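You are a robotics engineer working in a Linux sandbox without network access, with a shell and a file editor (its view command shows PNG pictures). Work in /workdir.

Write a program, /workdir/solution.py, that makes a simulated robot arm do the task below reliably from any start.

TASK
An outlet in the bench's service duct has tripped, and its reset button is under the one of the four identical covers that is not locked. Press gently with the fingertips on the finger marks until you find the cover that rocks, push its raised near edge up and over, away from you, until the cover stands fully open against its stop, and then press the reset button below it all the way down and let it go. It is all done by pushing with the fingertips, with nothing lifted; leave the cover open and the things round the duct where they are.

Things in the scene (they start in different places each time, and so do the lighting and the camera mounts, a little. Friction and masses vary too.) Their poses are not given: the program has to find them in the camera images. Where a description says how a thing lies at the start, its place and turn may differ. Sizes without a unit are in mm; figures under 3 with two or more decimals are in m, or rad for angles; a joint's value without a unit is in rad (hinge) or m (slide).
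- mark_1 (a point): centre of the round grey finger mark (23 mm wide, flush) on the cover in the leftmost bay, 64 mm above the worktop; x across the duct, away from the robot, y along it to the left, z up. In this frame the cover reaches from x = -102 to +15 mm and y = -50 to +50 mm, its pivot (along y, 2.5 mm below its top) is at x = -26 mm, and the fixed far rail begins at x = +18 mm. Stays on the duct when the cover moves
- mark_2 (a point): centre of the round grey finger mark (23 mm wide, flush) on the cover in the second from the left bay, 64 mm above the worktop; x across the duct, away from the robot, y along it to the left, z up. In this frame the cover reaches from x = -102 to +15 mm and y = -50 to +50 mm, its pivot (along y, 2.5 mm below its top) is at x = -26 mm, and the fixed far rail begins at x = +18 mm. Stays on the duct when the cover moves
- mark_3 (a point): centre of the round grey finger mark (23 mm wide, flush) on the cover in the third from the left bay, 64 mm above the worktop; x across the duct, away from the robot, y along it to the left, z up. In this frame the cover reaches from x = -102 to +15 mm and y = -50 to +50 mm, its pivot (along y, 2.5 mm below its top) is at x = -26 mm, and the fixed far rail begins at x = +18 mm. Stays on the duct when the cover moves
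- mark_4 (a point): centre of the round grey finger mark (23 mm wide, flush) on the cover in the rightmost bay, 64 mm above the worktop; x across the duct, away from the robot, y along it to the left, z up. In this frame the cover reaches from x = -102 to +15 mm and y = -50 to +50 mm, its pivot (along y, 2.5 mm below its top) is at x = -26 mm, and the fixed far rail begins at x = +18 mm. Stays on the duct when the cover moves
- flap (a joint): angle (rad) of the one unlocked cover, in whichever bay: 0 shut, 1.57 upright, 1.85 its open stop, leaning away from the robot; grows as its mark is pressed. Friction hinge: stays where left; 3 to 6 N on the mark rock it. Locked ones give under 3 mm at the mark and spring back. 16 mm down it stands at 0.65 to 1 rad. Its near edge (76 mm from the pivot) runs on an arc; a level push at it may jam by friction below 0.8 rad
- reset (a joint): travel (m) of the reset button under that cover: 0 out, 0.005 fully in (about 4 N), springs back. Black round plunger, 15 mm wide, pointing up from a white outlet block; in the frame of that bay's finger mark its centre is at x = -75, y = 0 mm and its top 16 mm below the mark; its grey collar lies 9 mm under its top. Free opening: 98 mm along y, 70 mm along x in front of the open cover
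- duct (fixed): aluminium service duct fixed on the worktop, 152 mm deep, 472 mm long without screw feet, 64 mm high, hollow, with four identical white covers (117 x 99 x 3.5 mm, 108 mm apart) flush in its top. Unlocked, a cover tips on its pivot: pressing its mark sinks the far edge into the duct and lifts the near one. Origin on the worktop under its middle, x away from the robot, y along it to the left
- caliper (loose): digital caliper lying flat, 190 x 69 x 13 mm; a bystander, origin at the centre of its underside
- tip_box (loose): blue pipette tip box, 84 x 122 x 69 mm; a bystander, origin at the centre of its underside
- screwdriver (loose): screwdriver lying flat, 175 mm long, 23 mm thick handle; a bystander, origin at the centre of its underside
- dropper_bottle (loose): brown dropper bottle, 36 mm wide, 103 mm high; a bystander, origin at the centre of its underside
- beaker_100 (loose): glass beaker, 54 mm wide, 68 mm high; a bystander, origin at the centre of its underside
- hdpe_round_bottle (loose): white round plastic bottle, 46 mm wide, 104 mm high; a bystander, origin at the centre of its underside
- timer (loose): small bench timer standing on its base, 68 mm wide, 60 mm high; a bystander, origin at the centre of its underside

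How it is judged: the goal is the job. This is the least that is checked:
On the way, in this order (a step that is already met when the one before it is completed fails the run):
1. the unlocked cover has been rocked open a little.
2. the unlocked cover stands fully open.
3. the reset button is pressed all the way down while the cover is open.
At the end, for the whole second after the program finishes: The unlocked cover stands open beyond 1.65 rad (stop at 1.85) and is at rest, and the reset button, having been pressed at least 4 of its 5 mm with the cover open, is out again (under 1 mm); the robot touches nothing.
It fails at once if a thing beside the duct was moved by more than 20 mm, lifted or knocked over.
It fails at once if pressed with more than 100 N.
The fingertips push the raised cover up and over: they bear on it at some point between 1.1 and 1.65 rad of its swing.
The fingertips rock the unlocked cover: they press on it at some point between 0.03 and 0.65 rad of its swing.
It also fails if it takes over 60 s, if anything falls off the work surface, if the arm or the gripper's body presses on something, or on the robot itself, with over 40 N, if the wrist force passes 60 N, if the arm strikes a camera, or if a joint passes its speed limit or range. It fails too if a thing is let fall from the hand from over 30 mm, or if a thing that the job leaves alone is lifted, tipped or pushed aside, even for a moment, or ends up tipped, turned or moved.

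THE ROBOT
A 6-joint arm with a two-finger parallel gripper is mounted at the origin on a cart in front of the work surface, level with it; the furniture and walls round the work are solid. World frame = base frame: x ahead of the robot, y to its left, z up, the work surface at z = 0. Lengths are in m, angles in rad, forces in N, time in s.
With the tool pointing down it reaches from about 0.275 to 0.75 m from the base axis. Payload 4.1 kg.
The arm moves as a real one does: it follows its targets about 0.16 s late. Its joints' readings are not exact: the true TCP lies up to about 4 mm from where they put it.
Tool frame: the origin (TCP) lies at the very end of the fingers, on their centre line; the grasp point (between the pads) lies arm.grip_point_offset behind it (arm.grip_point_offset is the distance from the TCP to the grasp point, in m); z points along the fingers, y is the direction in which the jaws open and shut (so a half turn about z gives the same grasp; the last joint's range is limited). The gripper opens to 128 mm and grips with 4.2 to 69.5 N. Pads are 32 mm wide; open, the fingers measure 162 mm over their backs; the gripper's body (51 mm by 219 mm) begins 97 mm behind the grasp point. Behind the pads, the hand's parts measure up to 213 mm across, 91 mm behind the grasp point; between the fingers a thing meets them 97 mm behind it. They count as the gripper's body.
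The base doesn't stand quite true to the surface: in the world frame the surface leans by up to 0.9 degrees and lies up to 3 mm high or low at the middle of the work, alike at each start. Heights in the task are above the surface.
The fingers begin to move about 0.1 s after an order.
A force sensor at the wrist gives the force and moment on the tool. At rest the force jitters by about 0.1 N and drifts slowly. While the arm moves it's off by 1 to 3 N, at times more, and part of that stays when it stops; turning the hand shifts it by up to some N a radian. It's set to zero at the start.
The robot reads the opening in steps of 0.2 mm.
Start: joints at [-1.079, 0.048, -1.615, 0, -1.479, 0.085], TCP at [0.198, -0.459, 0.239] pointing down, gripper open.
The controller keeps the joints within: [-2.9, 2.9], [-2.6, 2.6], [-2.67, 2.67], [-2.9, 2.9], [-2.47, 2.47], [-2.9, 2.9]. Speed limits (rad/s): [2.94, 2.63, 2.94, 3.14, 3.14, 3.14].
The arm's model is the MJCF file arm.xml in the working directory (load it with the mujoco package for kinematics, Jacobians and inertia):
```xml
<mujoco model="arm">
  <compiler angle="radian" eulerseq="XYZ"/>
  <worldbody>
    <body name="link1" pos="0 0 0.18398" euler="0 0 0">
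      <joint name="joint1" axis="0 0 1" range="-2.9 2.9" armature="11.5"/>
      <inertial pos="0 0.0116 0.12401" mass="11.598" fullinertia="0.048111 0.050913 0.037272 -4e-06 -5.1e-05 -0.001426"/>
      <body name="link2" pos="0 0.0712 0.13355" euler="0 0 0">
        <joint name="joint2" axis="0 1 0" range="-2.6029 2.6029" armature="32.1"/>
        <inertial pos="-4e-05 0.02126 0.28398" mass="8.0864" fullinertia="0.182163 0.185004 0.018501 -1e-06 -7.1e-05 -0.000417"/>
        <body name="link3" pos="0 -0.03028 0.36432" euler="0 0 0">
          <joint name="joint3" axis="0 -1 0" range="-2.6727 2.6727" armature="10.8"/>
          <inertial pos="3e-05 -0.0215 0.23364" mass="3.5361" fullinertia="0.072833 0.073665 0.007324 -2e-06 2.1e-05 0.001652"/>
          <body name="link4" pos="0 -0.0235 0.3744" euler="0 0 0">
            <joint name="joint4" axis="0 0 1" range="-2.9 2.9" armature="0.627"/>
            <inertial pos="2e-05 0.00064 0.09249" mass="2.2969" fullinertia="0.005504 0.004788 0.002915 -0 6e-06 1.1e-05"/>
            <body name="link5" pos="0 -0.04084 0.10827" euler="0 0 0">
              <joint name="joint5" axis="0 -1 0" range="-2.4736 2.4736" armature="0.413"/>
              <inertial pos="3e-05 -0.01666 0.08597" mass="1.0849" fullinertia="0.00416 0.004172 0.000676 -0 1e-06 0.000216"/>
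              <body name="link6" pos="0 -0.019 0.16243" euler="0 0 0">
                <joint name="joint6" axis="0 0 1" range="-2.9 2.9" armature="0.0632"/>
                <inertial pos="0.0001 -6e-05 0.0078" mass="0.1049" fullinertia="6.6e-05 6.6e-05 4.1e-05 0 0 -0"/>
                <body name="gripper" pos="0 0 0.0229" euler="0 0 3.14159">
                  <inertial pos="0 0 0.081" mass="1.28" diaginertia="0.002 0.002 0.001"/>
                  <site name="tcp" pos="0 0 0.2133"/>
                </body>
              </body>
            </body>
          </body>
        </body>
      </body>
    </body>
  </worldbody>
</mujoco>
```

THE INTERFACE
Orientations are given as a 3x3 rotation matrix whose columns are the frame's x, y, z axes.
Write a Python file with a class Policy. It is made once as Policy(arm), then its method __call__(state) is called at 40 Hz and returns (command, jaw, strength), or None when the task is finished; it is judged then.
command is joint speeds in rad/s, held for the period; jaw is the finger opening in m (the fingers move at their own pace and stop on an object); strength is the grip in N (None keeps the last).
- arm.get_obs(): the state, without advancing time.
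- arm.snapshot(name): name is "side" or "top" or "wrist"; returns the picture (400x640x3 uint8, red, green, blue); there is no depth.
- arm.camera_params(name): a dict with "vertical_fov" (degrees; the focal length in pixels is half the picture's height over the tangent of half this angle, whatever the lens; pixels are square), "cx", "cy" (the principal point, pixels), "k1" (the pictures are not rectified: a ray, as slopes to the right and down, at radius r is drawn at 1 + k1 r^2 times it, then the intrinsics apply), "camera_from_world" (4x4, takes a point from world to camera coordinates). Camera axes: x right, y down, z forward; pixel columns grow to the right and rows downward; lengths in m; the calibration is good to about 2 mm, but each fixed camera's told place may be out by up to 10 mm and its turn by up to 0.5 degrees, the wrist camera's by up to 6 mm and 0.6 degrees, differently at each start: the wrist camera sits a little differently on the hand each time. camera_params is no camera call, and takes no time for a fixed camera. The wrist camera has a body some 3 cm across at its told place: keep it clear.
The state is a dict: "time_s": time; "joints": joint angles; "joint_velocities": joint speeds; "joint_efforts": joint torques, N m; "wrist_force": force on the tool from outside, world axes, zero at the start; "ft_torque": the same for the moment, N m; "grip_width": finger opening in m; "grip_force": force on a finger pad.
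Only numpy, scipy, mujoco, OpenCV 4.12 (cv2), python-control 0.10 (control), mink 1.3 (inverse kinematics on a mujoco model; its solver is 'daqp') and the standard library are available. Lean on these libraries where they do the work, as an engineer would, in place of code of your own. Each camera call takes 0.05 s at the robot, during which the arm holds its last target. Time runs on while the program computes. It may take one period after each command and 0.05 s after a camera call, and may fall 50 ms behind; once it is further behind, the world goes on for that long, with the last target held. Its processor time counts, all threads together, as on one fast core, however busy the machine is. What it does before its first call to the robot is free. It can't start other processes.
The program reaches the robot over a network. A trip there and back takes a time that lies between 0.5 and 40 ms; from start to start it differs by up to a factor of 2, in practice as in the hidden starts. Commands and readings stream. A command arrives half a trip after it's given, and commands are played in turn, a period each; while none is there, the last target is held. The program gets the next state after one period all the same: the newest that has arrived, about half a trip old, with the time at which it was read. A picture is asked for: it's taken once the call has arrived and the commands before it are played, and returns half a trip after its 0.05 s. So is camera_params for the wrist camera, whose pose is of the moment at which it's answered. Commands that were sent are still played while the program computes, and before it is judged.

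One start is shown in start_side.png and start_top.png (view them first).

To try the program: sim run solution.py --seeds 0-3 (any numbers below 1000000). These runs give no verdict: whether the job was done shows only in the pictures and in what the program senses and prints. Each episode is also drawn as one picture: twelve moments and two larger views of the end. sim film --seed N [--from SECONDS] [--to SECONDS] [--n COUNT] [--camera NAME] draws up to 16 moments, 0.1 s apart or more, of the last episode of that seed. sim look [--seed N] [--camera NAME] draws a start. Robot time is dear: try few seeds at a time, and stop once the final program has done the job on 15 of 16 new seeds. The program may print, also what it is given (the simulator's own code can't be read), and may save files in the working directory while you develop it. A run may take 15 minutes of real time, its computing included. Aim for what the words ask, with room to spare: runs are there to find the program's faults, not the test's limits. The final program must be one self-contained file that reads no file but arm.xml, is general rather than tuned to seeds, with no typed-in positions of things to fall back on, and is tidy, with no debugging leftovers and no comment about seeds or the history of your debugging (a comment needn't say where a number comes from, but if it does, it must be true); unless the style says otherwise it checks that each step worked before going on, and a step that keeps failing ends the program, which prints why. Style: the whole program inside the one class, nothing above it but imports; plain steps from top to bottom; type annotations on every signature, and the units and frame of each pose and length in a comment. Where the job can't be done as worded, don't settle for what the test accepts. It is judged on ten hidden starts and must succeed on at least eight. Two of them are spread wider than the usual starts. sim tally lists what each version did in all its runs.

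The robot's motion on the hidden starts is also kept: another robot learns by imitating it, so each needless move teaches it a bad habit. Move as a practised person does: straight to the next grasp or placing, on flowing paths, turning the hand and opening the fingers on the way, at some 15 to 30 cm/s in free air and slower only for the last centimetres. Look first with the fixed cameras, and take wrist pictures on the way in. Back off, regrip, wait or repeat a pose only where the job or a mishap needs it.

View /workdir/start_side.png

View /workdir/start_top.png

```bash
cd /workdir; ls -la; cat arm.xml; sim --help; nproc; python -V
```

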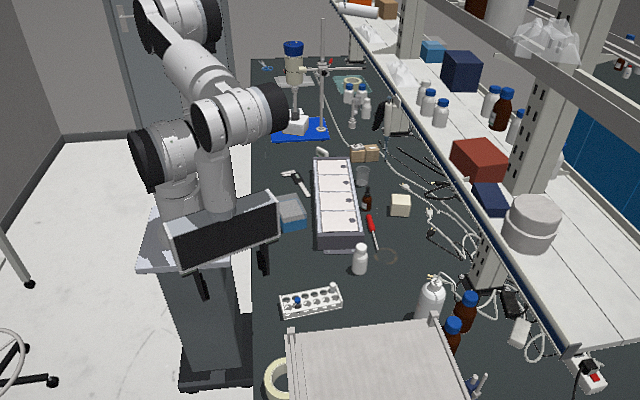

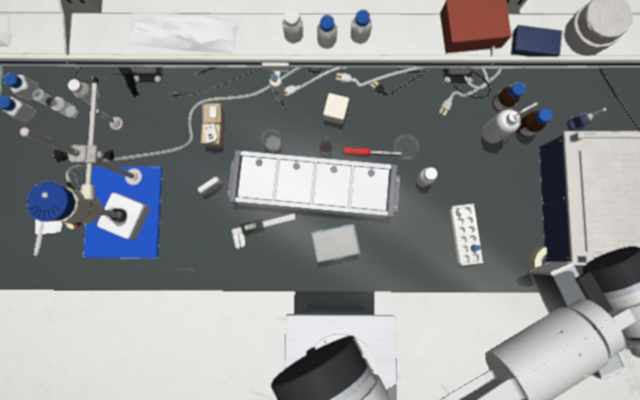

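```text
total 792
drwxr-xr-x  3 agent agent   4096 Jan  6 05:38 .
drwxr-xr-x 23 root  root    4096 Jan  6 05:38 ..
-rw-r--r--  1 agent agent   2093 Jan  1  1970 arm.xml
drwxr-xr-x  2 agent agent   4096 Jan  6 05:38 pics
-rw-r--r--  1 agent agent 489623 Jan  1  1970 start_side.png
-rw-r--r--  1 agent agent 303085 Jan  1  1970 start_top.png
<mujoco model="arm">
  <compiler angle="radian" eulerseq="XYZ"/>
  <worldbody>
    <body name="link1" pos="0 0 0.18398" euler="0 0 0">
      <joint name="joint1" axis="0 0 1" range="-2.9 2.9" armature="11.5"/>
      <inertial pos="0 0.0116 0.12401" mass="11.598" fullinertia="0.048111 0.050913 0.037272 -4e-06 -5.1e-05 -0.001426"/>
      <body name="link2" pos="0 0.0712 0.13355" euler="0 0 0">
        <joint name="joint2" axis="0 1 0" range="-2.6029 2.6029" armature="32.1"/>
        <inertial pos="-4e-05 0.02126 0.28398" mass="8.0864" fullinertia="0.182163 0.185004 0.018501 -1e-06 -7.1e-05 -0.000417"/>
        <body name="link3" pos="0 -0.03028 0.36432" euler="0 0 0">
          <joint name="joint3" axis="0 -1 0" range="-2.6727 2.6727" armature="10.8"/>
          <inertial pos="3e-05 -0.0215 0.23364" mass="3.5361" fullinertia="0.072833 0.073665 0.007324 -2e-06 2.1e-05 0.001652"/>
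          <body name="link4" pos="0 -0.0235 0.3744" euler="0 0 0">
            <joint name="joint4" axis="0 0 1" range="-2.9 2.9" armature="0.627"/>
            <inertial pos="2e-05 0.00064 0.09249" mass="2.2969" fullinertia="0.005504 0.004788 0.002915 -0 6e-06 1.1e-05"/>
            <body name="link5" pos="0 -0.04084 0.10827" euler="0 0 0">
              <joint name="joint5" axis="0 -1 0" range="-2.4736 2.4736" armature="0.413"/>
              <inertial pos="3e-05 -0.01666 0.08597" mass="1.0849" fullinertia="0.00416 0.004172 0.000676 -0 1e-06 0.000216"/>
              <body name="link6" pos="0 -0.019 0.16243" euler="0 0 0">
                <joint name="joint6" axis="0 0 1" range="-2.9 2.9" armature="0.0632"/>
                <inertial pos="0.0001 -6e-05 0.0078" mass="0.1049" fullinertia="6.6e-05 6.6e-05 4.1e-05 0 0 -0"/>
                <body name="gripper" pos="0 0 0.0229" euler="0 0 3.14159">
                  <inertial pos="0 0 0.081" mass="1.28" diaginertia="0.002 0.002 0.001"/>
                  <site name="tcp" pos="0 0 0.2133"/>
                </body>
              </body>
            </body>
          </body>
        </body>
      </body>
    </body>
  </worldbody>
</mujoco>usage: sim [-h] {run,look,film,tally} ...

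positional arguments:
  {run,look,film,tally}

options:
  -h, --help            show this help message and exit
4
Python 3.13.15
```

```bash
cd /workdir; sim run --help; sim look --help; sim film --help; ls pics; for s in 1 2 3; do sim look --seed $s; done; ls pics
```

```text
usage: sim run [-h] [--seeds SEEDS] [--film] program

positional arguments:
  program

options:
  -h, --help     show this help message and exit
  --seeds SEEDS
  --film
usage: sim look [-h] [--seed SEED] [--camera CAMERA]

options:
  -h, --help       show this help message and exit
  --seed SEED
  --camera CAMERA
usage: sim film [-h] [--seed SEED] [--from START] [--to STOP] [--n N]
                [--camera CAMERA]

options:
  -h, --help       show this help message and exit
  --seed SEED
  --from START
  --to STOP
  --n N
  --camera CAMERA
picture: /workdir/pics/look_1.png
picture: /workdir/pics/look_2.png
picture: /workdir/pics/look_3.png
look_1.png
look_2.png
look_3.png
```

View /workdir/pics/look_1.png

View /workdir/pics/look_2.png

View /workdir/pics/look_3.png

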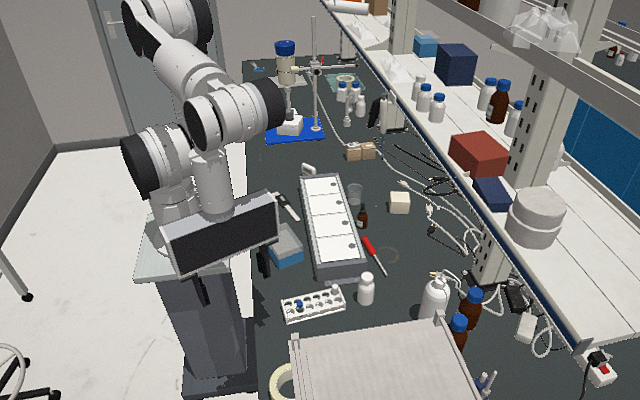

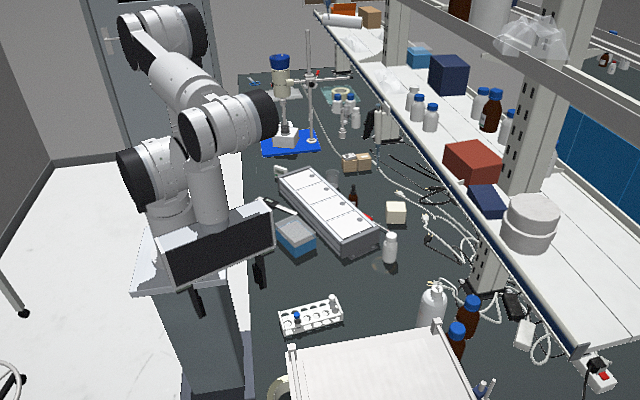

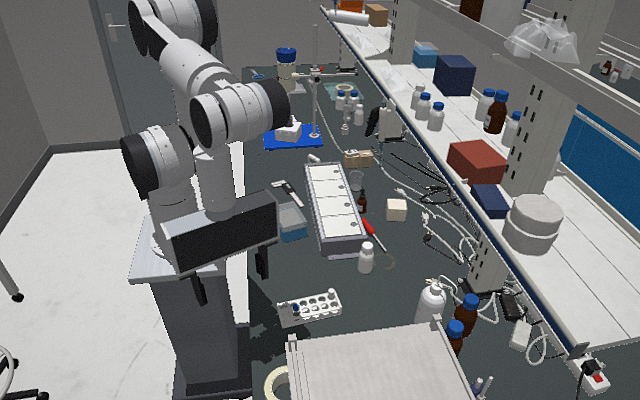

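```bash
cd /workdir; mkdir -p dev; cat > dev/probe0.py <<'E'
import numpy as np, pickle, cv2, time
class Policy:
    def __init__(s, arm):
        s.arm=arm
        print([a for a in dir(arm) if not a.startswith('_')], arm.grip_point_offset)
        o=arm.get_obs(); print(o)
        d={'obs':o}
        for c in ('top','side','wrist'):
            d[c]=(arm.snapshot(c),arm.camera_params(c)); print(c,d[c][1])
        pickle.dump(d,open('/workdir/dev/p0_%d.pkl'%int(time.time()*1000),'wb'))
    def __call__(s,st): return None
E
sim run dev/probe0.py --seeds 0-2; ls dev pics
for s in 4 5 6 7 8 9; do sim look --seed $s --camera top; done
```

```text
seed 0: ran (1.46 s)
  peaks (forces smoothed over 0.04 s; joint_speed as a share of its limit): {'wrist_N': 0.04, 'joint_speed': 0.0}
  printed:
    ['IKError', 'camera_params', 'get_obs', 'grip_point_offset', 'snapshot'] 0.0115
    {'time_s': 0.0, 'joints': array([-1.07909542e+00,  4.85720848e-02, -1.61560076e+00,  8.77413995e-05,
           -1.47894678e+00,  8.48916790e-02]), 'joint_velocities': array([ 9.89624734e-04, -5.17603358e-04, -1.65805857e-03, -9.21206535e-04,
           -1.85222811e-03, -9.15706219e-05]), 'joint_efforts': array([-4.40865012e-01, -3.27136204e+01,  3.02556603e+01, -1.45598367e+00,
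            2.99722361e-02,  6.73595516e-03]), 'wrist_force': array([0., 0., 0.]), 'ft_torque': array([-4.90049063e-05, -6.89514688e-04,  4.17094606e-04]), 'grip_force': 0.0, 'grip_width': 0.128384}
    top {'vertical_fov': 46.939524293836456, 'cx': 320.22516495573944, 'cy': 196.1852188173814, 'k1': 0.009544726640653258, 'camera_from_world': array([[-1.70339774e-04, -9.99980936e-01, -6.17242352e-03,
             6.39361597e-02],
           [-9.90881229e-01,  1.00044404e-03, -1.34734514e-01,
             5.14086020e-01],
           [ 1.34738120e-01,  6.09318795e-03, -9.90862509e-01,
             1.31620689e+00],
           [ 0.00000000e+00,  0.00000000e+00,  0.00000000e+00,
             1.00000000e+00]])}
    side {'vertical_fov': 52.15610209233792, 'cx': 324.11845416702977, 'cy': 202.32621147570492, 'k1': -0.08187450143098564, 'camera_from_world': array([[ 0.98079834, -0.19459954, -0.01287025, -0.46806358],
           [-0.12570492, -0.58034913, -0.80460746,  0.13937652],
           [ 0.14910701,  0.79077551, -0.59366758,  1.35442613],
           [ 0.        ,  0.        ,  0.        ,  1.        ]])}
    wrist {'vertical_fov': 52.28966785853215, 'cx': 318.7765812339652, 'cy': 201.07256134829626, 'k1': -0.049455960903875835, 'camera_from_world': array([[-9.18763207e-01, -3.94809009e-01, -1.24017615e-04,
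            -1.23895756e-02],
           [-3.80920851e-01,  8.86361292e-01,  2.63178582e-01,
             4.46993708e-01],
           [-1.03795351e-01,  2.41846039e-01, -9.64747127e-01,
             5.69031826e-01],
           [ 0.00000000e+00,  0.00000000e+00,  0.00000000e+00,
             1.00000000e+00]])}
seed 1: ran (1.46 s)
  peaks (forces smoothed over 0.04 s; joint_speed as a share of its limit): {'wrist_N': 0.04, 'joint_speed': 0.0}
  printed:
    ['IKError', 'camera_params', 'get_obs', 'grip_point_offset', 'snapshot'] 0.0115
    {'time_s': 0.0, 'joints': array([-1.07909153e+00,  4.85756490e-02, -1.61560619e+00,  8.38701309e-05,
           -1.47894568e+00,  8.49019661e-02]), 'joint_velocities': array([-0.00033821,  0.00041843, -0.00137485, -0.00020197,  0.00184272,
            0.00158385]), 'joint_efforts': array([-4.37204845e-01, -3.27357534e+01,  3.02640140e+01, -1.45347708e+00,
            4.86236350e-02,  1.57023645e-02]), 'wrist_force': array([0., 0., 0.]), 'ft_torque': array([0.00799187, 0.0053276 , 0.00301142]), 'grip_force': 0.0, 'grip_width': 0.128384}
    top {'vertical_fov': 46.939524293836456, 'cx': 320.22516495573944, 'cy': 196.1852188173814, 'k1': 0.009544726640653258, 'camera_from_world': array([[-0.01905903, -0.99980072, -0.00593917,  0.06061612],
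           [-0.99367463,  0.0195991 , -0.110574  ,  0.47505499],
           [ 0.11066837,  0.00379417, -0.99385015,  1.3212891 ],
           [ 0.        ,  0.        ,  0.        ,  1.        ]])}
    side {'vertical_fov': 52.15610209233792, 'cx': 324.11845416702977, 'cy': 202.32621147570492, 'k1': -0.08187450143098564, 'camera_from_world': array([[ 9.84029766e-01, -1.78002690e-01, -6.79870800e-04,
            -4.78455767e-01],
           [-1.10717796e-01, -6.09067585e-01, -7.85352307e-01,
             1.10066545e-01],
           [ 1.39380736e-01,  7.72885321e-01, -6.19048698e-01,
             1.36983571e+00],
           [ 0.00000000e+00,  0.00000000e+00,  0.00000000e+00,
             1.00000000e+00]])}
    wrist {'vertical_fov': 52.28966785853215, 'cx': 318.7765812339652, 'cy': 201.07256134829626, 'k1': -0.049455960903875835, 'camera_from_world': array([[-9.18763207e-01, -3.94809009e-01, -1.24017615e-04,
            -1.23917912e-02],
           [-3.80920851e-01,  8.86361292e-01,  2.63178582e-01,
             4.46993655e-01],
           [-1.03795351e-01,  2.41846039e-01, -9.64747127e-01,
             5.69031121e-01],
           [ 0.00000000e+00,  0.00000000e+00,  0.00000000e+00,
             1.00000000e+00]])}
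seed 2: ran (1.46 s)
  peaks (forces smoothed over 0.04 s; joint_speed as a share of its limit): {'wrist_N': 0.04, 'joint_speed': 0.0}
  printed:
    ['IKError', 'camera_params', 'get_obs', 'grip_point_offset', 'snapshot'] 0.0115
    {'time_s': 0.0, 'joints': array([-1.07908630e+00,  4.85757822e-02, -1.61560369e+00,  8.73787214e-05,
           -1.47894991e+00,  8.49050863e-02]), 'joint_velocities': array([-0.00057766, -0.00078042,  0.0014859 ,  0.00057074,  0.00091232,
           -0.00150347]), 'joint_efforts': array([-4.40804378e-01, -3.27506315e+01,  3.02550007e+01, -1.45632015e+00,
            3.15037661e-02, -1.21736319e-02]), 'wrist_force': array([0., 0., 0.]), 'ft_torque': array([-0.00012268,  0.00116104,  0.00087554]), 'grip_force': 0.0, 'grip_width': 0.128384}
    top {'vertical_fov': 46.939524293836456, 'cx': 320.22516495573944, 'cy': 196.1852188173814, 'k1': 0.009544726640653258, 'camera_from_world': array([[-0.02975771, -0.9994356 , -0.01558725,  0.06778806],
           [-0.99064888,  0.03156622, -0.13273421,  0.4979993 ],
           [ 0.13315133,  0.01149162, -0.99102909,  1.34410005],
           [ 0.        ,  0.        ,  0.        ,  1.        ]])}
    side {'vertical_fov': 52.15610209233792, 'cx': 324.11845416702977, 'cy': 202.32621147570492, 'k1': -0.08187450143098564, 'camera_from_world': array([[ 0.98289283, -0.1841664 , -0.00210154, -0.49003792],
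           [-0.10971712, -0.57631732, -0.80982745,  0.16374852],
           [ 0.14793185,  0.79620417, -0.58666437,  1.36087314],
           [ 0.        ,  0.        ,  0.        ,  1.        ]])}
    wrist {'vertical_fov': 52.28966785853215, 'cx': 318.7765812339652, 'cy': 201.07256134829626, 'k1': -0.049455960903875835, 'camera_from_world': array([[-9.18763207e-01, -3.94809009e-01, -1.24017615e-04,
            -1.23996117e-02],
           [-3.80920851e-01,  8.86361292e-01,  2.63178582e-01,
             4.46994531e-01],
           [-1.03795351e-01,  2.41846039e-01, -9.64747127e-01,
             5.69033126e-01],
           [ 0.00000000e+00,  0.00000000e+00,  0.00000000e+00,
             1.00000000e+00]])}
3 run
dev:
p0_1799213921803.pkl
p0_1799213921972.pkl
p0_1799213922633.pkl
probe0.py

pics:
look_1.png
look_2.png
look_3.png
picture: /workdir/pics/look_4.png
picture: /workdir/pics/look_5.png
picture: /workdir/pics/look_6.png
picture: /workdir/pics/look_7.png
picture: /workdir/pics/look_8.png
picture: /workdir/pics/look_9.png
```

```bash
cd /workdir; cat > dev/m.py <<'E'
import cv2,numpy as np,pickle,glob,mujoco
ims=[cv2.imread(f'pics/look_{s}.png') for s in range(4,10)]
cv2.imwrite('dev/a.png',np.vstack([np.hstack(ims[i:i+2]) for i in (0,2,4)]))
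d=pickle.load(open(sorted(glob.glob('dev/p0*.pkl'))[0],'rb'))
cv2.imwrite('dev/b.png',cv2.resize(d['wrist'][0][...,::-1],None,fx=2,fy=2))
m=mujoco.MjModel.from_xml_path('arm.xml');D=mujoco.MjData(m);D.qpos[:]=d['obs']['joints'];mujoco.mj_kinematics(m,D)
T=np.eye(4);T[:3,:3]=D.site_xmat[0].reshape(3,3);T[:3,3]=D.site_xpos[0]
np.set_printoptions(precision=4,suppress=True)
print(T);print(np.linalg.inv(T)@np.linalg.inv(d['wrist'][1]['camera_from_world']))
for c in('top','side'):print(np.linalg.inv(d[c][1]['camera_from_world']))
E
python dev/m.py
```

View /workdir/dev/a.png

View /workdir/dev/b.png

```text
[[ 0.3957 -0.9184 -0.0006  0.1976]
 [-0.9184 -0.3957  0.0014 -0.4587]
 [-0.0015  0.     -1.      0.2378]
 [ 0.      0.      0.      1.    ]]
[[-0.0009 -0.9652 -0.2617  0.0812]
 [ 1.     -0.0009 -0.0004  0.013 ]
 [ 0.0002 -0.2617  0.9652 -0.1937]
 [ 0.      0.      0.      1.    ]]
[[-0.0298 -0.9906  0.1332  0.3164]
 [-0.9994  0.0316  0.0115  0.0366]
 [-0.0156 -0.1327 -0.991   1.3992]
 [ 0.      0.      0.      1.    ]]
[[ 0.9829 -0.1097  0.1479  0.2983]
 [-0.1842 -0.5763  0.7962 -1.0794]
 [-0.0021 -0.8098 -0.5867  0.93  ]
 [ 0.      0.      0.      1.    ]]
```

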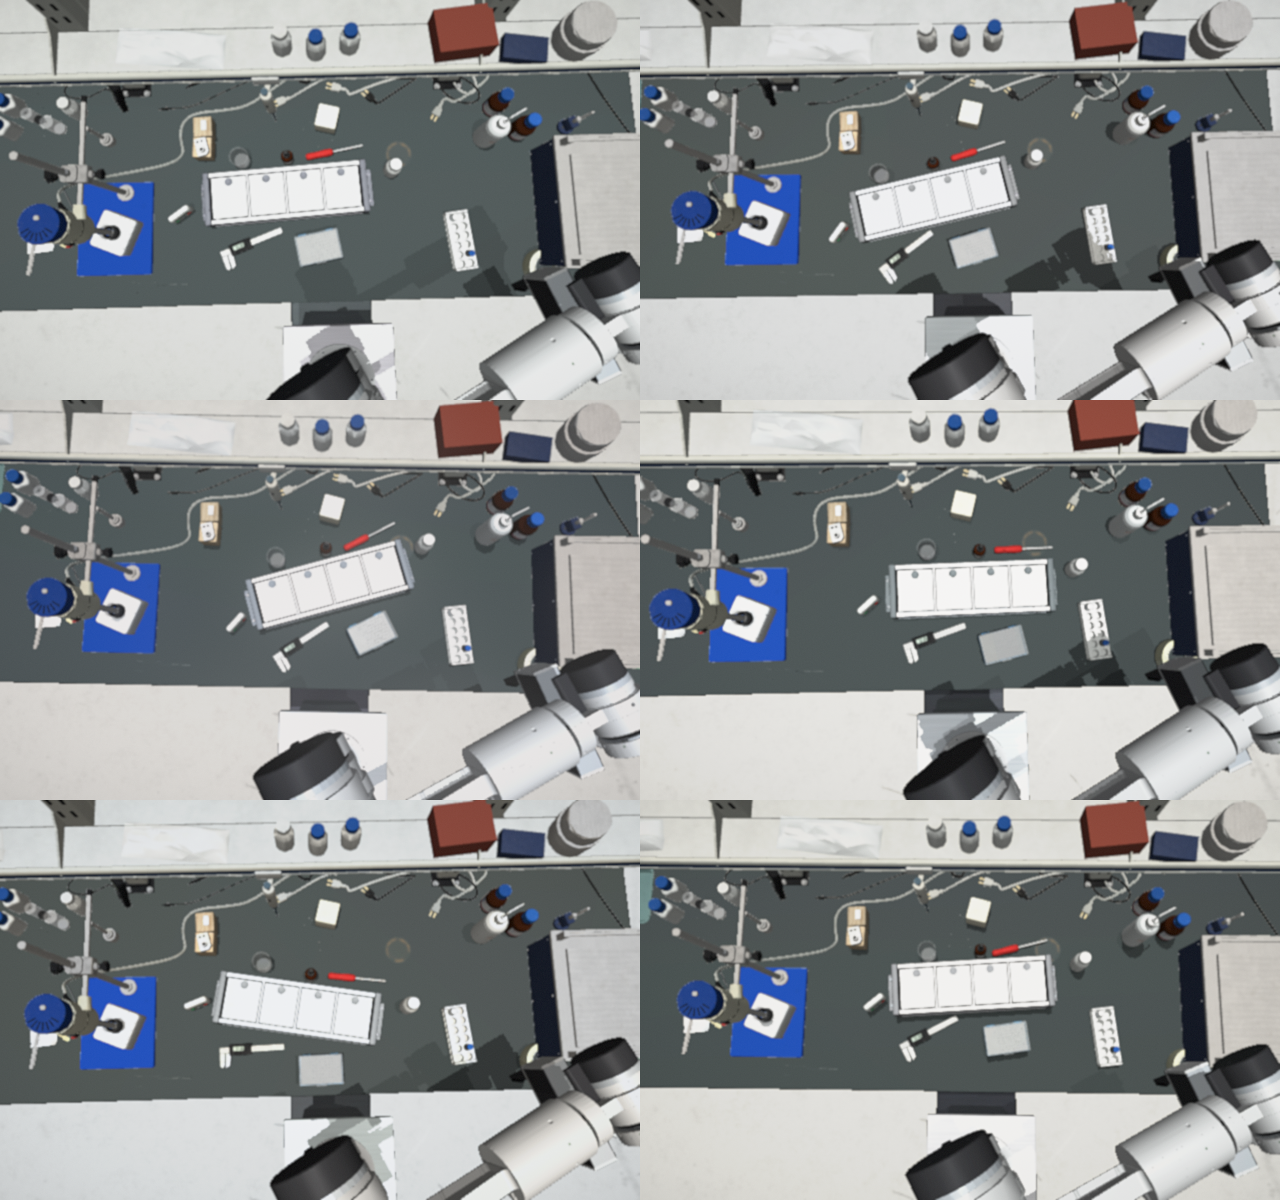

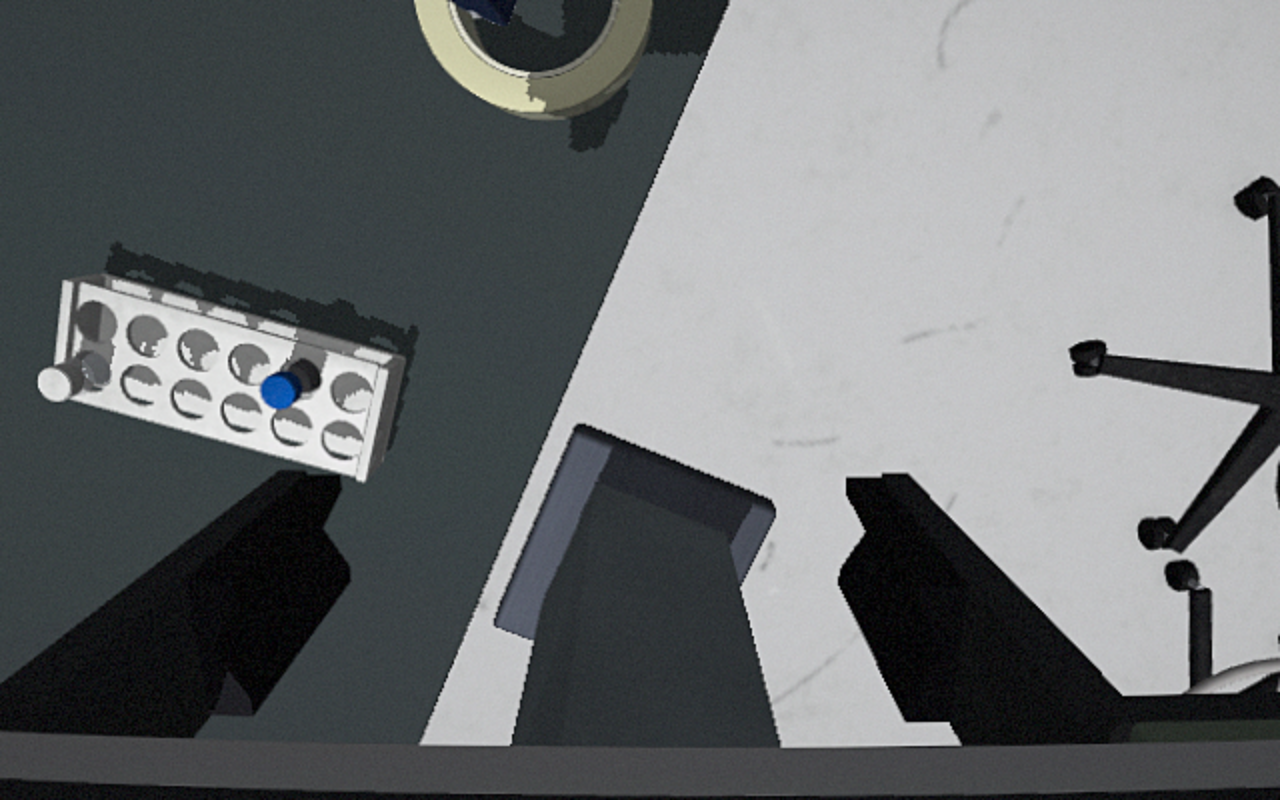

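```bash
cd /workdir; cat > dev/base.py <<'E'
import numpy as np, pickle, cv2, time, mujoco
from scipy.spatial.transform import Rotation as Rot
DT=0.025
class Base:
    def __init__(s, arm):
        s.arm=arm
        s.m=mujoco.MjModel.from_xml_path('arm.xml'); s.d=mujoco.MjData(s.m)
        s.st=arm.get_obs(); s.q=s.st['joints'].copy(); s.jaw=0.128; s.log=[]; s.pics={}
        s.g=s.run()
    def fk(s,q):
        s.d.qpos[:]=q; mujoco.mj_kinematics(s.m,s.d); mujoco.mj_comPos(s.m,s.d)
        return s.d.site_xpos[0].copy(), s.d.site_xmat[0].reshape(3,3).copy()
    def ik(s,p,R):
        q=s.q.copy(); J=np.zeros((6,6))
        for _ in range(4):
            p0,R0=s.fk(q); mujoco.mj_jacSite(s.m,s.d,J[:3],J[3:],0)
            q+=np.linalg.solve(J,np.r_[p-p0,Rot.from_matrix(R@R0.T).as_rotvec()])
        return q
    def step(s,p,R):
        q=s.ik(p,R); v=(q-s.q)/DT; s.q=q
        yield v,s.jaw,20.
    def move(s,p,R,T):
        p0,R0=s.fk(s.q); rv=Rot.from_matrix(R@R0.T).as_rotvec(); n=int(T/DT)
        for i in range(1,n+1):
            u=i/n; u=u**3*(10-15*u+6*u*u)
            yield from s.step(p0+u*(np.array(p)-p0),Rot.from_rotvec(u*rv).as_matrix()@R0)
    def wait(s,T):
        for i in range(int(T/DT)): yield np.zeros(6),s.jaw,20.
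    def snap(s,tag,c):
        a=s.arm.get_obs(); im=s.arm.snapshot(c); b=s.arm.get_obs()
        s.pics[tag]=dict(im=im,a=a,b=b,cam=s.arm.camera_params(c))
    def down(s,yaw):
        c,n=np.cos(yaw),np.sin(yaw)
        return np.array([[c,n,0],[n,-c,0],[0,0,-1.]])
    def __call__(s,st):
        s.st=st
        s.log.append(np.r_[st['time_s'],s.fk(s.q)[0],s.fk(st['joints'])[0],st['wrist_force'],st['ft_torque'],st['grip_width'],s.q,st['joints']])
        r=next(s.g,None)
        if r is None: pickle.dump(dict(log=np.array(s.log),pics=s.pics),open('/workdir/dev/%s.pkl'%s.name,'wb'))
        return r
E
cat > dev/p1.py <<'E'
class Policy(Base):
    name='p1'
    def run(s):
        s.snap('top','top'); s.snap('w0','wrist')
        s.jaw=0
        yield from s.move([0.25,-0.62,0.55],Rot.from_rotvec([-0.6,0,0]).as_matrix()@s.down(-np.pi/2),2.0)
        yield from s.wait(.5); s.snap('s1','side'); s.snap('t1','top')
        yield from s.move([0.25,-0.62,0.55],Rot.from_rotvec([-0.6,0,0]).as_matrix()@s.down(0),1.5)
        yield from s.wait(.5); s.snap('s2','side')
        yield from s.move([0.45,-0.2,0.25],s.down(0),2.5)
        yield from s.wait(.5); s.snap('w1','wrist')
        yield from s.move([0.50,-0.05,0.15],s.down(0),1.)
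        yield from s.wait(.5); s.snap('w2','wrist')
        yield from s.move([0.50,-0.05,0.09],s.down(0),1.)
        yield from s.wait(.5); s.snap('w3','wrist');s.snap('s3','side')
        s.jaw=.05
        yield from s.wait(1); s.snap('w4','wrist')
E
cat dev/base.py dev/p1.py > dev/r.py; sim run dev/r.py --seeds 0; ls pics
cat > dev/m.py <<'E'
import cv2,numpy as np,pickle
P=pickle.load(open('dev/p1.pkl','rb'))['pics']
ims=[P[k]['im'][...,::-1] for k in ('s1','s2','w1','w2','w3','w4')]
cv2.imwrite('dev/a.png',np.vstack([np.hstack(ims[i:i+2]) for i in (0,2,4)]))
for k in P: print(k,P[k]['a']['time_s'],P[k]['b']['time_s'],P[k]['b']['grip_width'])
E
python dev/m.py
```

View /workdir/dev/a.png

```text
seed 0: ran (13.33 s)
  peaks (forces smoothed over 0.04 s; joint_speed as a share of its limit): {'wrist_N': 1.52, 'joint_speed': 0.6}
seed 0 drawn, picture: /workdir/pics/film_4_0.png
1 run
film_4_0.png
look_1.png
look_2.png
look_3.png
look_4.png
look_5.png
look_6.png
look_7.png
look_8.png
look_9.png
top 0.0 0.05 0.128384
w0 0.05 0.1 0.128384
s1 2.6083 2.6583 0.000472
t1 2.6583 2.7083 0.000472
s2 4.7083 4.7583 0.000472
w1 7.7583 7.8167 0.000472
w2 9.3167 9.3667 0.000472
w3 10.8667 10.925 0.000472
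s3 10.925 10.975 0.000472
w4 11.975 12.025 0.050032
```

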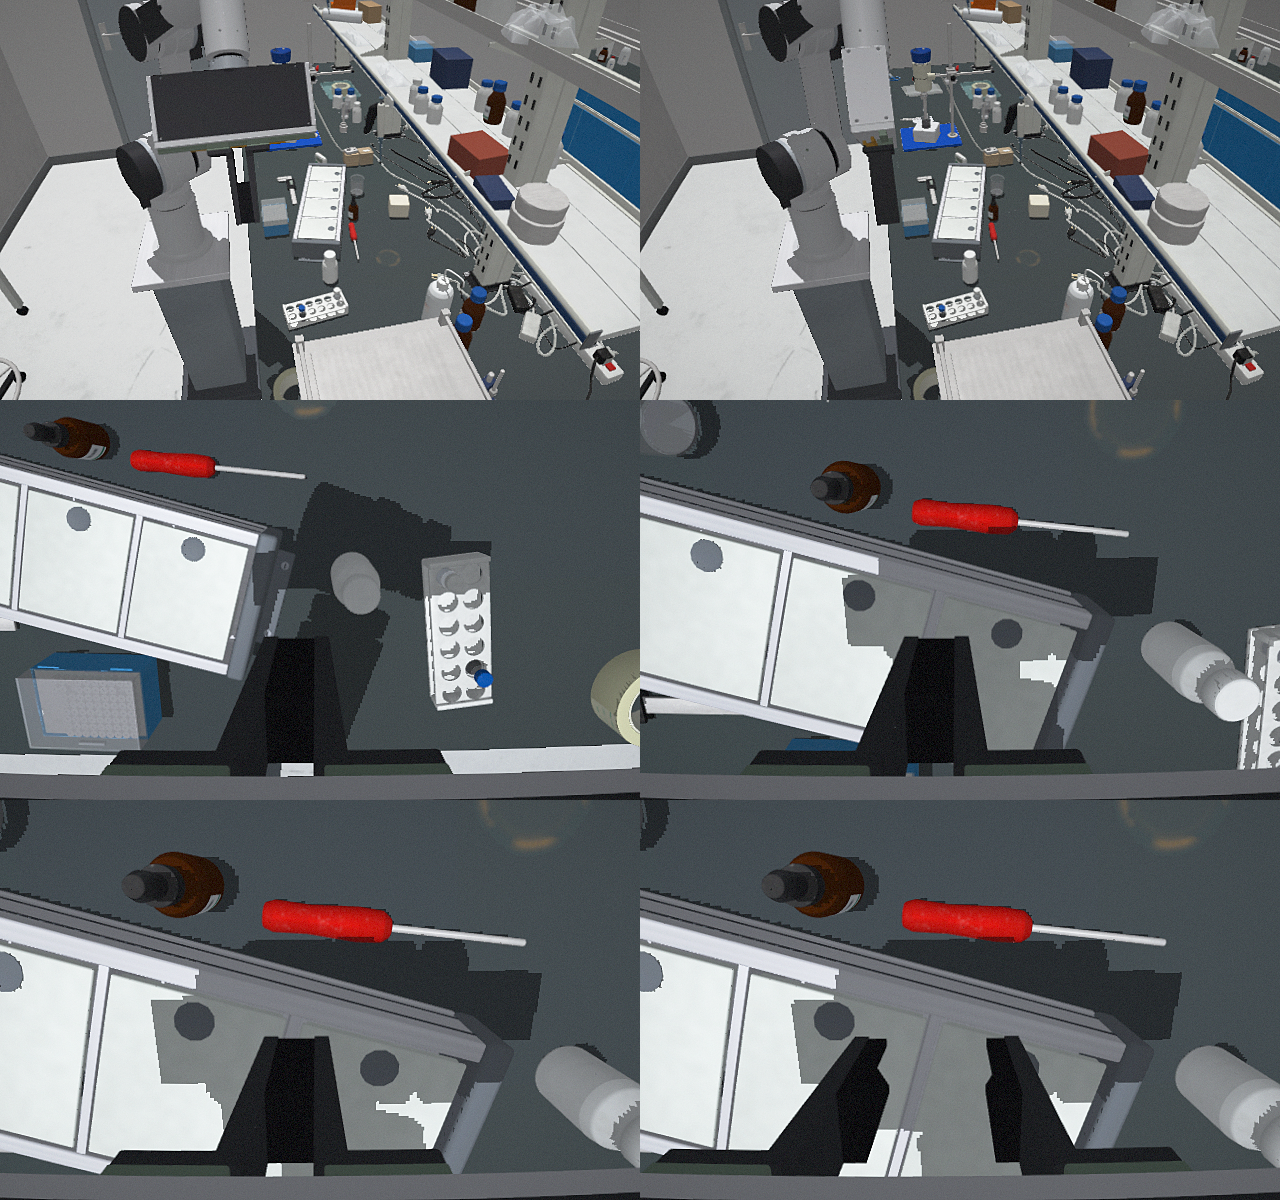

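```bash
cd /workdir; cat > dev/m.py <<'E'
import cv2,numpy as np,pickle,sys
sys.path.insert(0,'dev')
from base import *
D=pickle.load(open('dev/p1.pkl','rb'));P=D['pics']
m=mujoco.MjModel.from_xml_path('arm.xml');d=mujoco.MjData(m)
def fk(q):
    d.qpos[:]=q;mujoco.mj_kinematics(m,d);T=np.eye(4);T[:3,:3]=d.site_xmat[0].reshape(3,3);T[:3,3]=d.site_xpos[0];return T
def proj(cam,X):
    c=(cam['camera_from_world']@np.r_[X,1])[:3];f=200/np.tan(np.radians(cam['vertical_fov'])/2);s=c[:2]/c[2];s=s*(1+cam['k1']*s@s) if 0 else s*(1+cam['k1']*(s@s))
    return s*f+[cam['cx'],cam['cy']]
out=[]
for k in ('s1','s2','w3','w4'):
    p=P[k];T=fk(p['b']['joints']);c=proj(p['cam'],T[:3,3]);x0,y0=int(c[0])-80,int(c[1])-(90 if k[0]=='s' else 50)
    im=p['im'][y0:y0+120,x0:x0+160,::-1];im=(255*(im/255.)**.5).astype(np.uint8);im=cv2.resize(im,None,fx=5,fy=5,interpolation=cv2.INTER_CUBIC)
    for a in(-.016,.016):
        for b in(-.016,.016):
            u=proj(p['cam'],(T@[a,b,0,1])[:3]);cv2.circle(im,tuple(int(v) for v in (u-[x0,y0]+.5)*5),3,(0,0,255),-1)
    out.append(im)
cv2.imwrite('dev/a.png',np.vstack([np.hstack(out[:2]),np.hstack(out[2:])]))
L=D['log'];np.set_printoptions(precision=4,suppress=True,linewidth=200)
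print(L[::10,[0,1,2,3,4,5,6,7,8,9,13]])
E
python dev/m.py
```

View /workdir/dev/a.png

View /workdir/pics/film_4_0.png

```text
[[ 0.      0.1976 -0.4587  0.2378  0.1976 -0.4587  0.2378  0.      0.      0.      0.1284]
 [ 0.3583  0.1984 -0.4613  0.2428  0.1977 -0.4588  0.238  -0.1925  0.1862 -0.1835  0.1055]
 [ 0.6083  0.203  -0.4754  0.2701  0.1998 -0.4663  0.2516 -0.6312  0.3492 -0.6058  0.0529]
 [ 0.8583  0.212  -0.5031  0.3237  0.2066 -0.4868  0.2919  0.3391 -1.0303 -0.7735  0.0038]
 [ 1.1083  0.2238 -0.5394  0.3939  0.2166 -0.5181  0.3543  0.0994  0.6034 -0.78    0.0005]
 [ 1.3583  0.2356 -0.5756  0.4641  0.2286 -0.5548  0.4276  0.0226  1.7617 -1.1719  0.0005]
 [ 1.6083  0.2446 -0.6033  0.5177  0.2396 -0.5876  0.4927  0.3071  0.8799  0.5213  0.0005]
 [ 1.8583  0.2492 -0.6174  0.545   0.2471 -0.6098  0.5352  0.9218 -0.9443 -0.0879  0.0005]
 [ 2.1083  0.25   -0.62    0.55    0.2497 -0.6188  0.5486  0.2151 -0.2111 -0.5847  0.0005]
 [ 2.3583  0.25   -0.62    0.55    0.2495 -0.6198  0.5505  0.0488  0.0122 -0.8815  0.0005]
 [ 2.6083  0.25   -0.62    0.55    0.2498 -0.6199  0.5511  0.3565 -0.2137 -0.7657  0.0005]
 [ 2.9583  0.25   -0.62    0.55    0.25   -0.6201  0.5509  0.3272 -0.0837 -0.4345  0.0005]
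 [ 3.2083  0.25   -0.62    0.55    0.25   -0.6201  0.5509 -0.1067 -0.5577 -0.7     0.0005]
 [ 3.4583  0.25   -0.62    0.55    0.25   -0.6201  0.5509 -0.1818  0.2212 -0.3993  0.0005]
 [ 3.7083  0.25   -0.62    0.55    0.25   -0.6201  0.5509 -0.6547 -0.8447 -0.6022  0.0005]
 [ 3.9583  0.25   -0.62    0.55    0.25   -0.6201  0.5509 -1.0972  0.0769 -0.6627  0.0005]
 [ 4.2083  0.25   -0.62    0.55    0.25   -0.6201  0.5509 -0.7285 -0.4106 -0.4136  0.0005]
 [ 4.4583  0.25   -0.62    0.55    0.25   -0.6201  0.5509 -1.038  -0.4666 -0.7615  0.0005]
 [ 4.7083  0.25   -0.62    0.55    0.25   -0.6201  0.5509 -1.1171 -0.4845 -0.5739  0.0005]
 [ 5.0083  0.2517 -0.6164  0.5474  0.2505 -0.6199  0.5509 -1.1589 -0.7324 -0.4405  0.0005]
 [ 5.2583  0.2616 -0.5957  0.5326  0.2549 -0.6103  0.5432 -1.0781 -1.5175  0.1317  0.0005]
 [ 5.5083  0.2826 -0.5515  0.5011  0.2696 -0.5791  0.5218 -1.7394 -1.7023  0.5057  0.0005]
 [ 5.7583  0.3135 -0.4867  0.4548  0.2953 -0.5258  0.4838 -1.143  -1.743   0.2696  0.0005]
 [ 6.0083  0.35   -0.41    0.4     0.3292 -0.4552  0.4336 -0.8631  0.1413  0.8307  0.0005]
 [ 6.2583  0.3865 -0.3333  0.3452  0.3662 -0.3775  0.3781 -2.3142 -1.4132  0.0581  0.0005]
 [ 6.5083  0.4174 -0.2685  0.2989  0.4    -0.3044  0.3266 -2.7789 -0.6783 -0.8038  0.0005]
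 [ 6.7583  0.4384 -0.2243  0.2674  0.4268 -0.2477  0.2855 -1.079  -0.2665 -0.1275  0.0005]
 [ 7.0083  0.4483 -0.2036  0.2526  0.4436 -0.2145  0.2606 -0.9031 -0.256  -0.1408  0.0005]
 [ 7.2583  0.45   -0.2     0.25    0.4496 -0.2021  0.2521 -0.9373  0.0015 -0.5242  0.0005]
 [ 7.5083  0.45   -0.2     0.25    0.4505 -0.2007  0.2514 -0.9843 -0.3684 -0.1843  0.0005]
 [ 7.7583  0.45   -0.2     0.25    0.4505 -0.2003  0.2509 -0.7988 -0.1758 -0.2077  0.0005]
 [ 8.0667  0.4552 -0.1845  0.2396  0.4519 -0.198   0.2492 -1.5657 -0.7779  0.5455  0.0005]
 [ 8.3167  0.475  -0.125   0.2     0.4638 -0.163   0.2258 -1.4578 -1.7015  0.5955  0.0005]
 [ 8.5667  0.4948 -0.0655  0.1604  0.4843 -0.097   0.1825 -0.1196 -0.3394 -1.3558  0.0005]
 [ 8.8167  0.5    -0.05    0.15    0.4969 -0.054   0.1526 -0.9588  1.0913 -1.5604  0.0005]
 [ 9.0667  0.5    -0.05    0.15    0.5004 -0.0504  0.1511 -1.397  -0.7111 -0.0684  0.0005]
 [ 9.3167  0.5    -0.05    0.15    0.5009 -0.0505  0.1515 -1.1676 -0.4256 -0.1101  0.0005]
 [ 9.6167  0.5    -0.05    0.1438  0.5015 -0.0504  0.1505 -0.7542 -0.5273  0.4382  0.0005]
 [ 9.8667  0.5    -0.05    0.12    0.5013 -0.0501  0.136  -1.3217 -0.397   0.1071  0.0005]
 [10.1167  0.5    -0.05    0.0962  0.4999 -0.05    0.1085 -0.3312 -0.3303 -0.934   0.0005]
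 [10.3667  0.5    -0.05    0.09    0.4999 -0.05    0.0922 -1.1747 -0.5986 -0.4532  0.0005]
 [10.6167  0.5    -0.05    0.09    0.5011 -0.0501  0.0911 -1.0693 -0.2248  0.0685  0.0005]
 [10.8667  0.5    -0.05    0.09    0.5009 -0.05    0.0909 -1.1435 -0.247   0.1049  0.0005]
 [11.225   0.5    -0.05    0.09    0.5008 -0.0501  0.0908 -0.9952 -0.2197  0.0595  0.0234]
 [11.475   0.5    -0.05    0.09    0.5008 -0.05    0.0908 -1.1085 -0.2172 -0.1049  0.0498]
 [11.725   0.5    -0.05    0.09    0.5008 -0.0501  0.0908 -1.1635 -0.1969  0.026   0.05  ]
 [11.975   0.5    -0.05    0.09    0.5008 -0.0501  0.0908 -1.0761 -0.343  -0.0816  0.05  ]]
```

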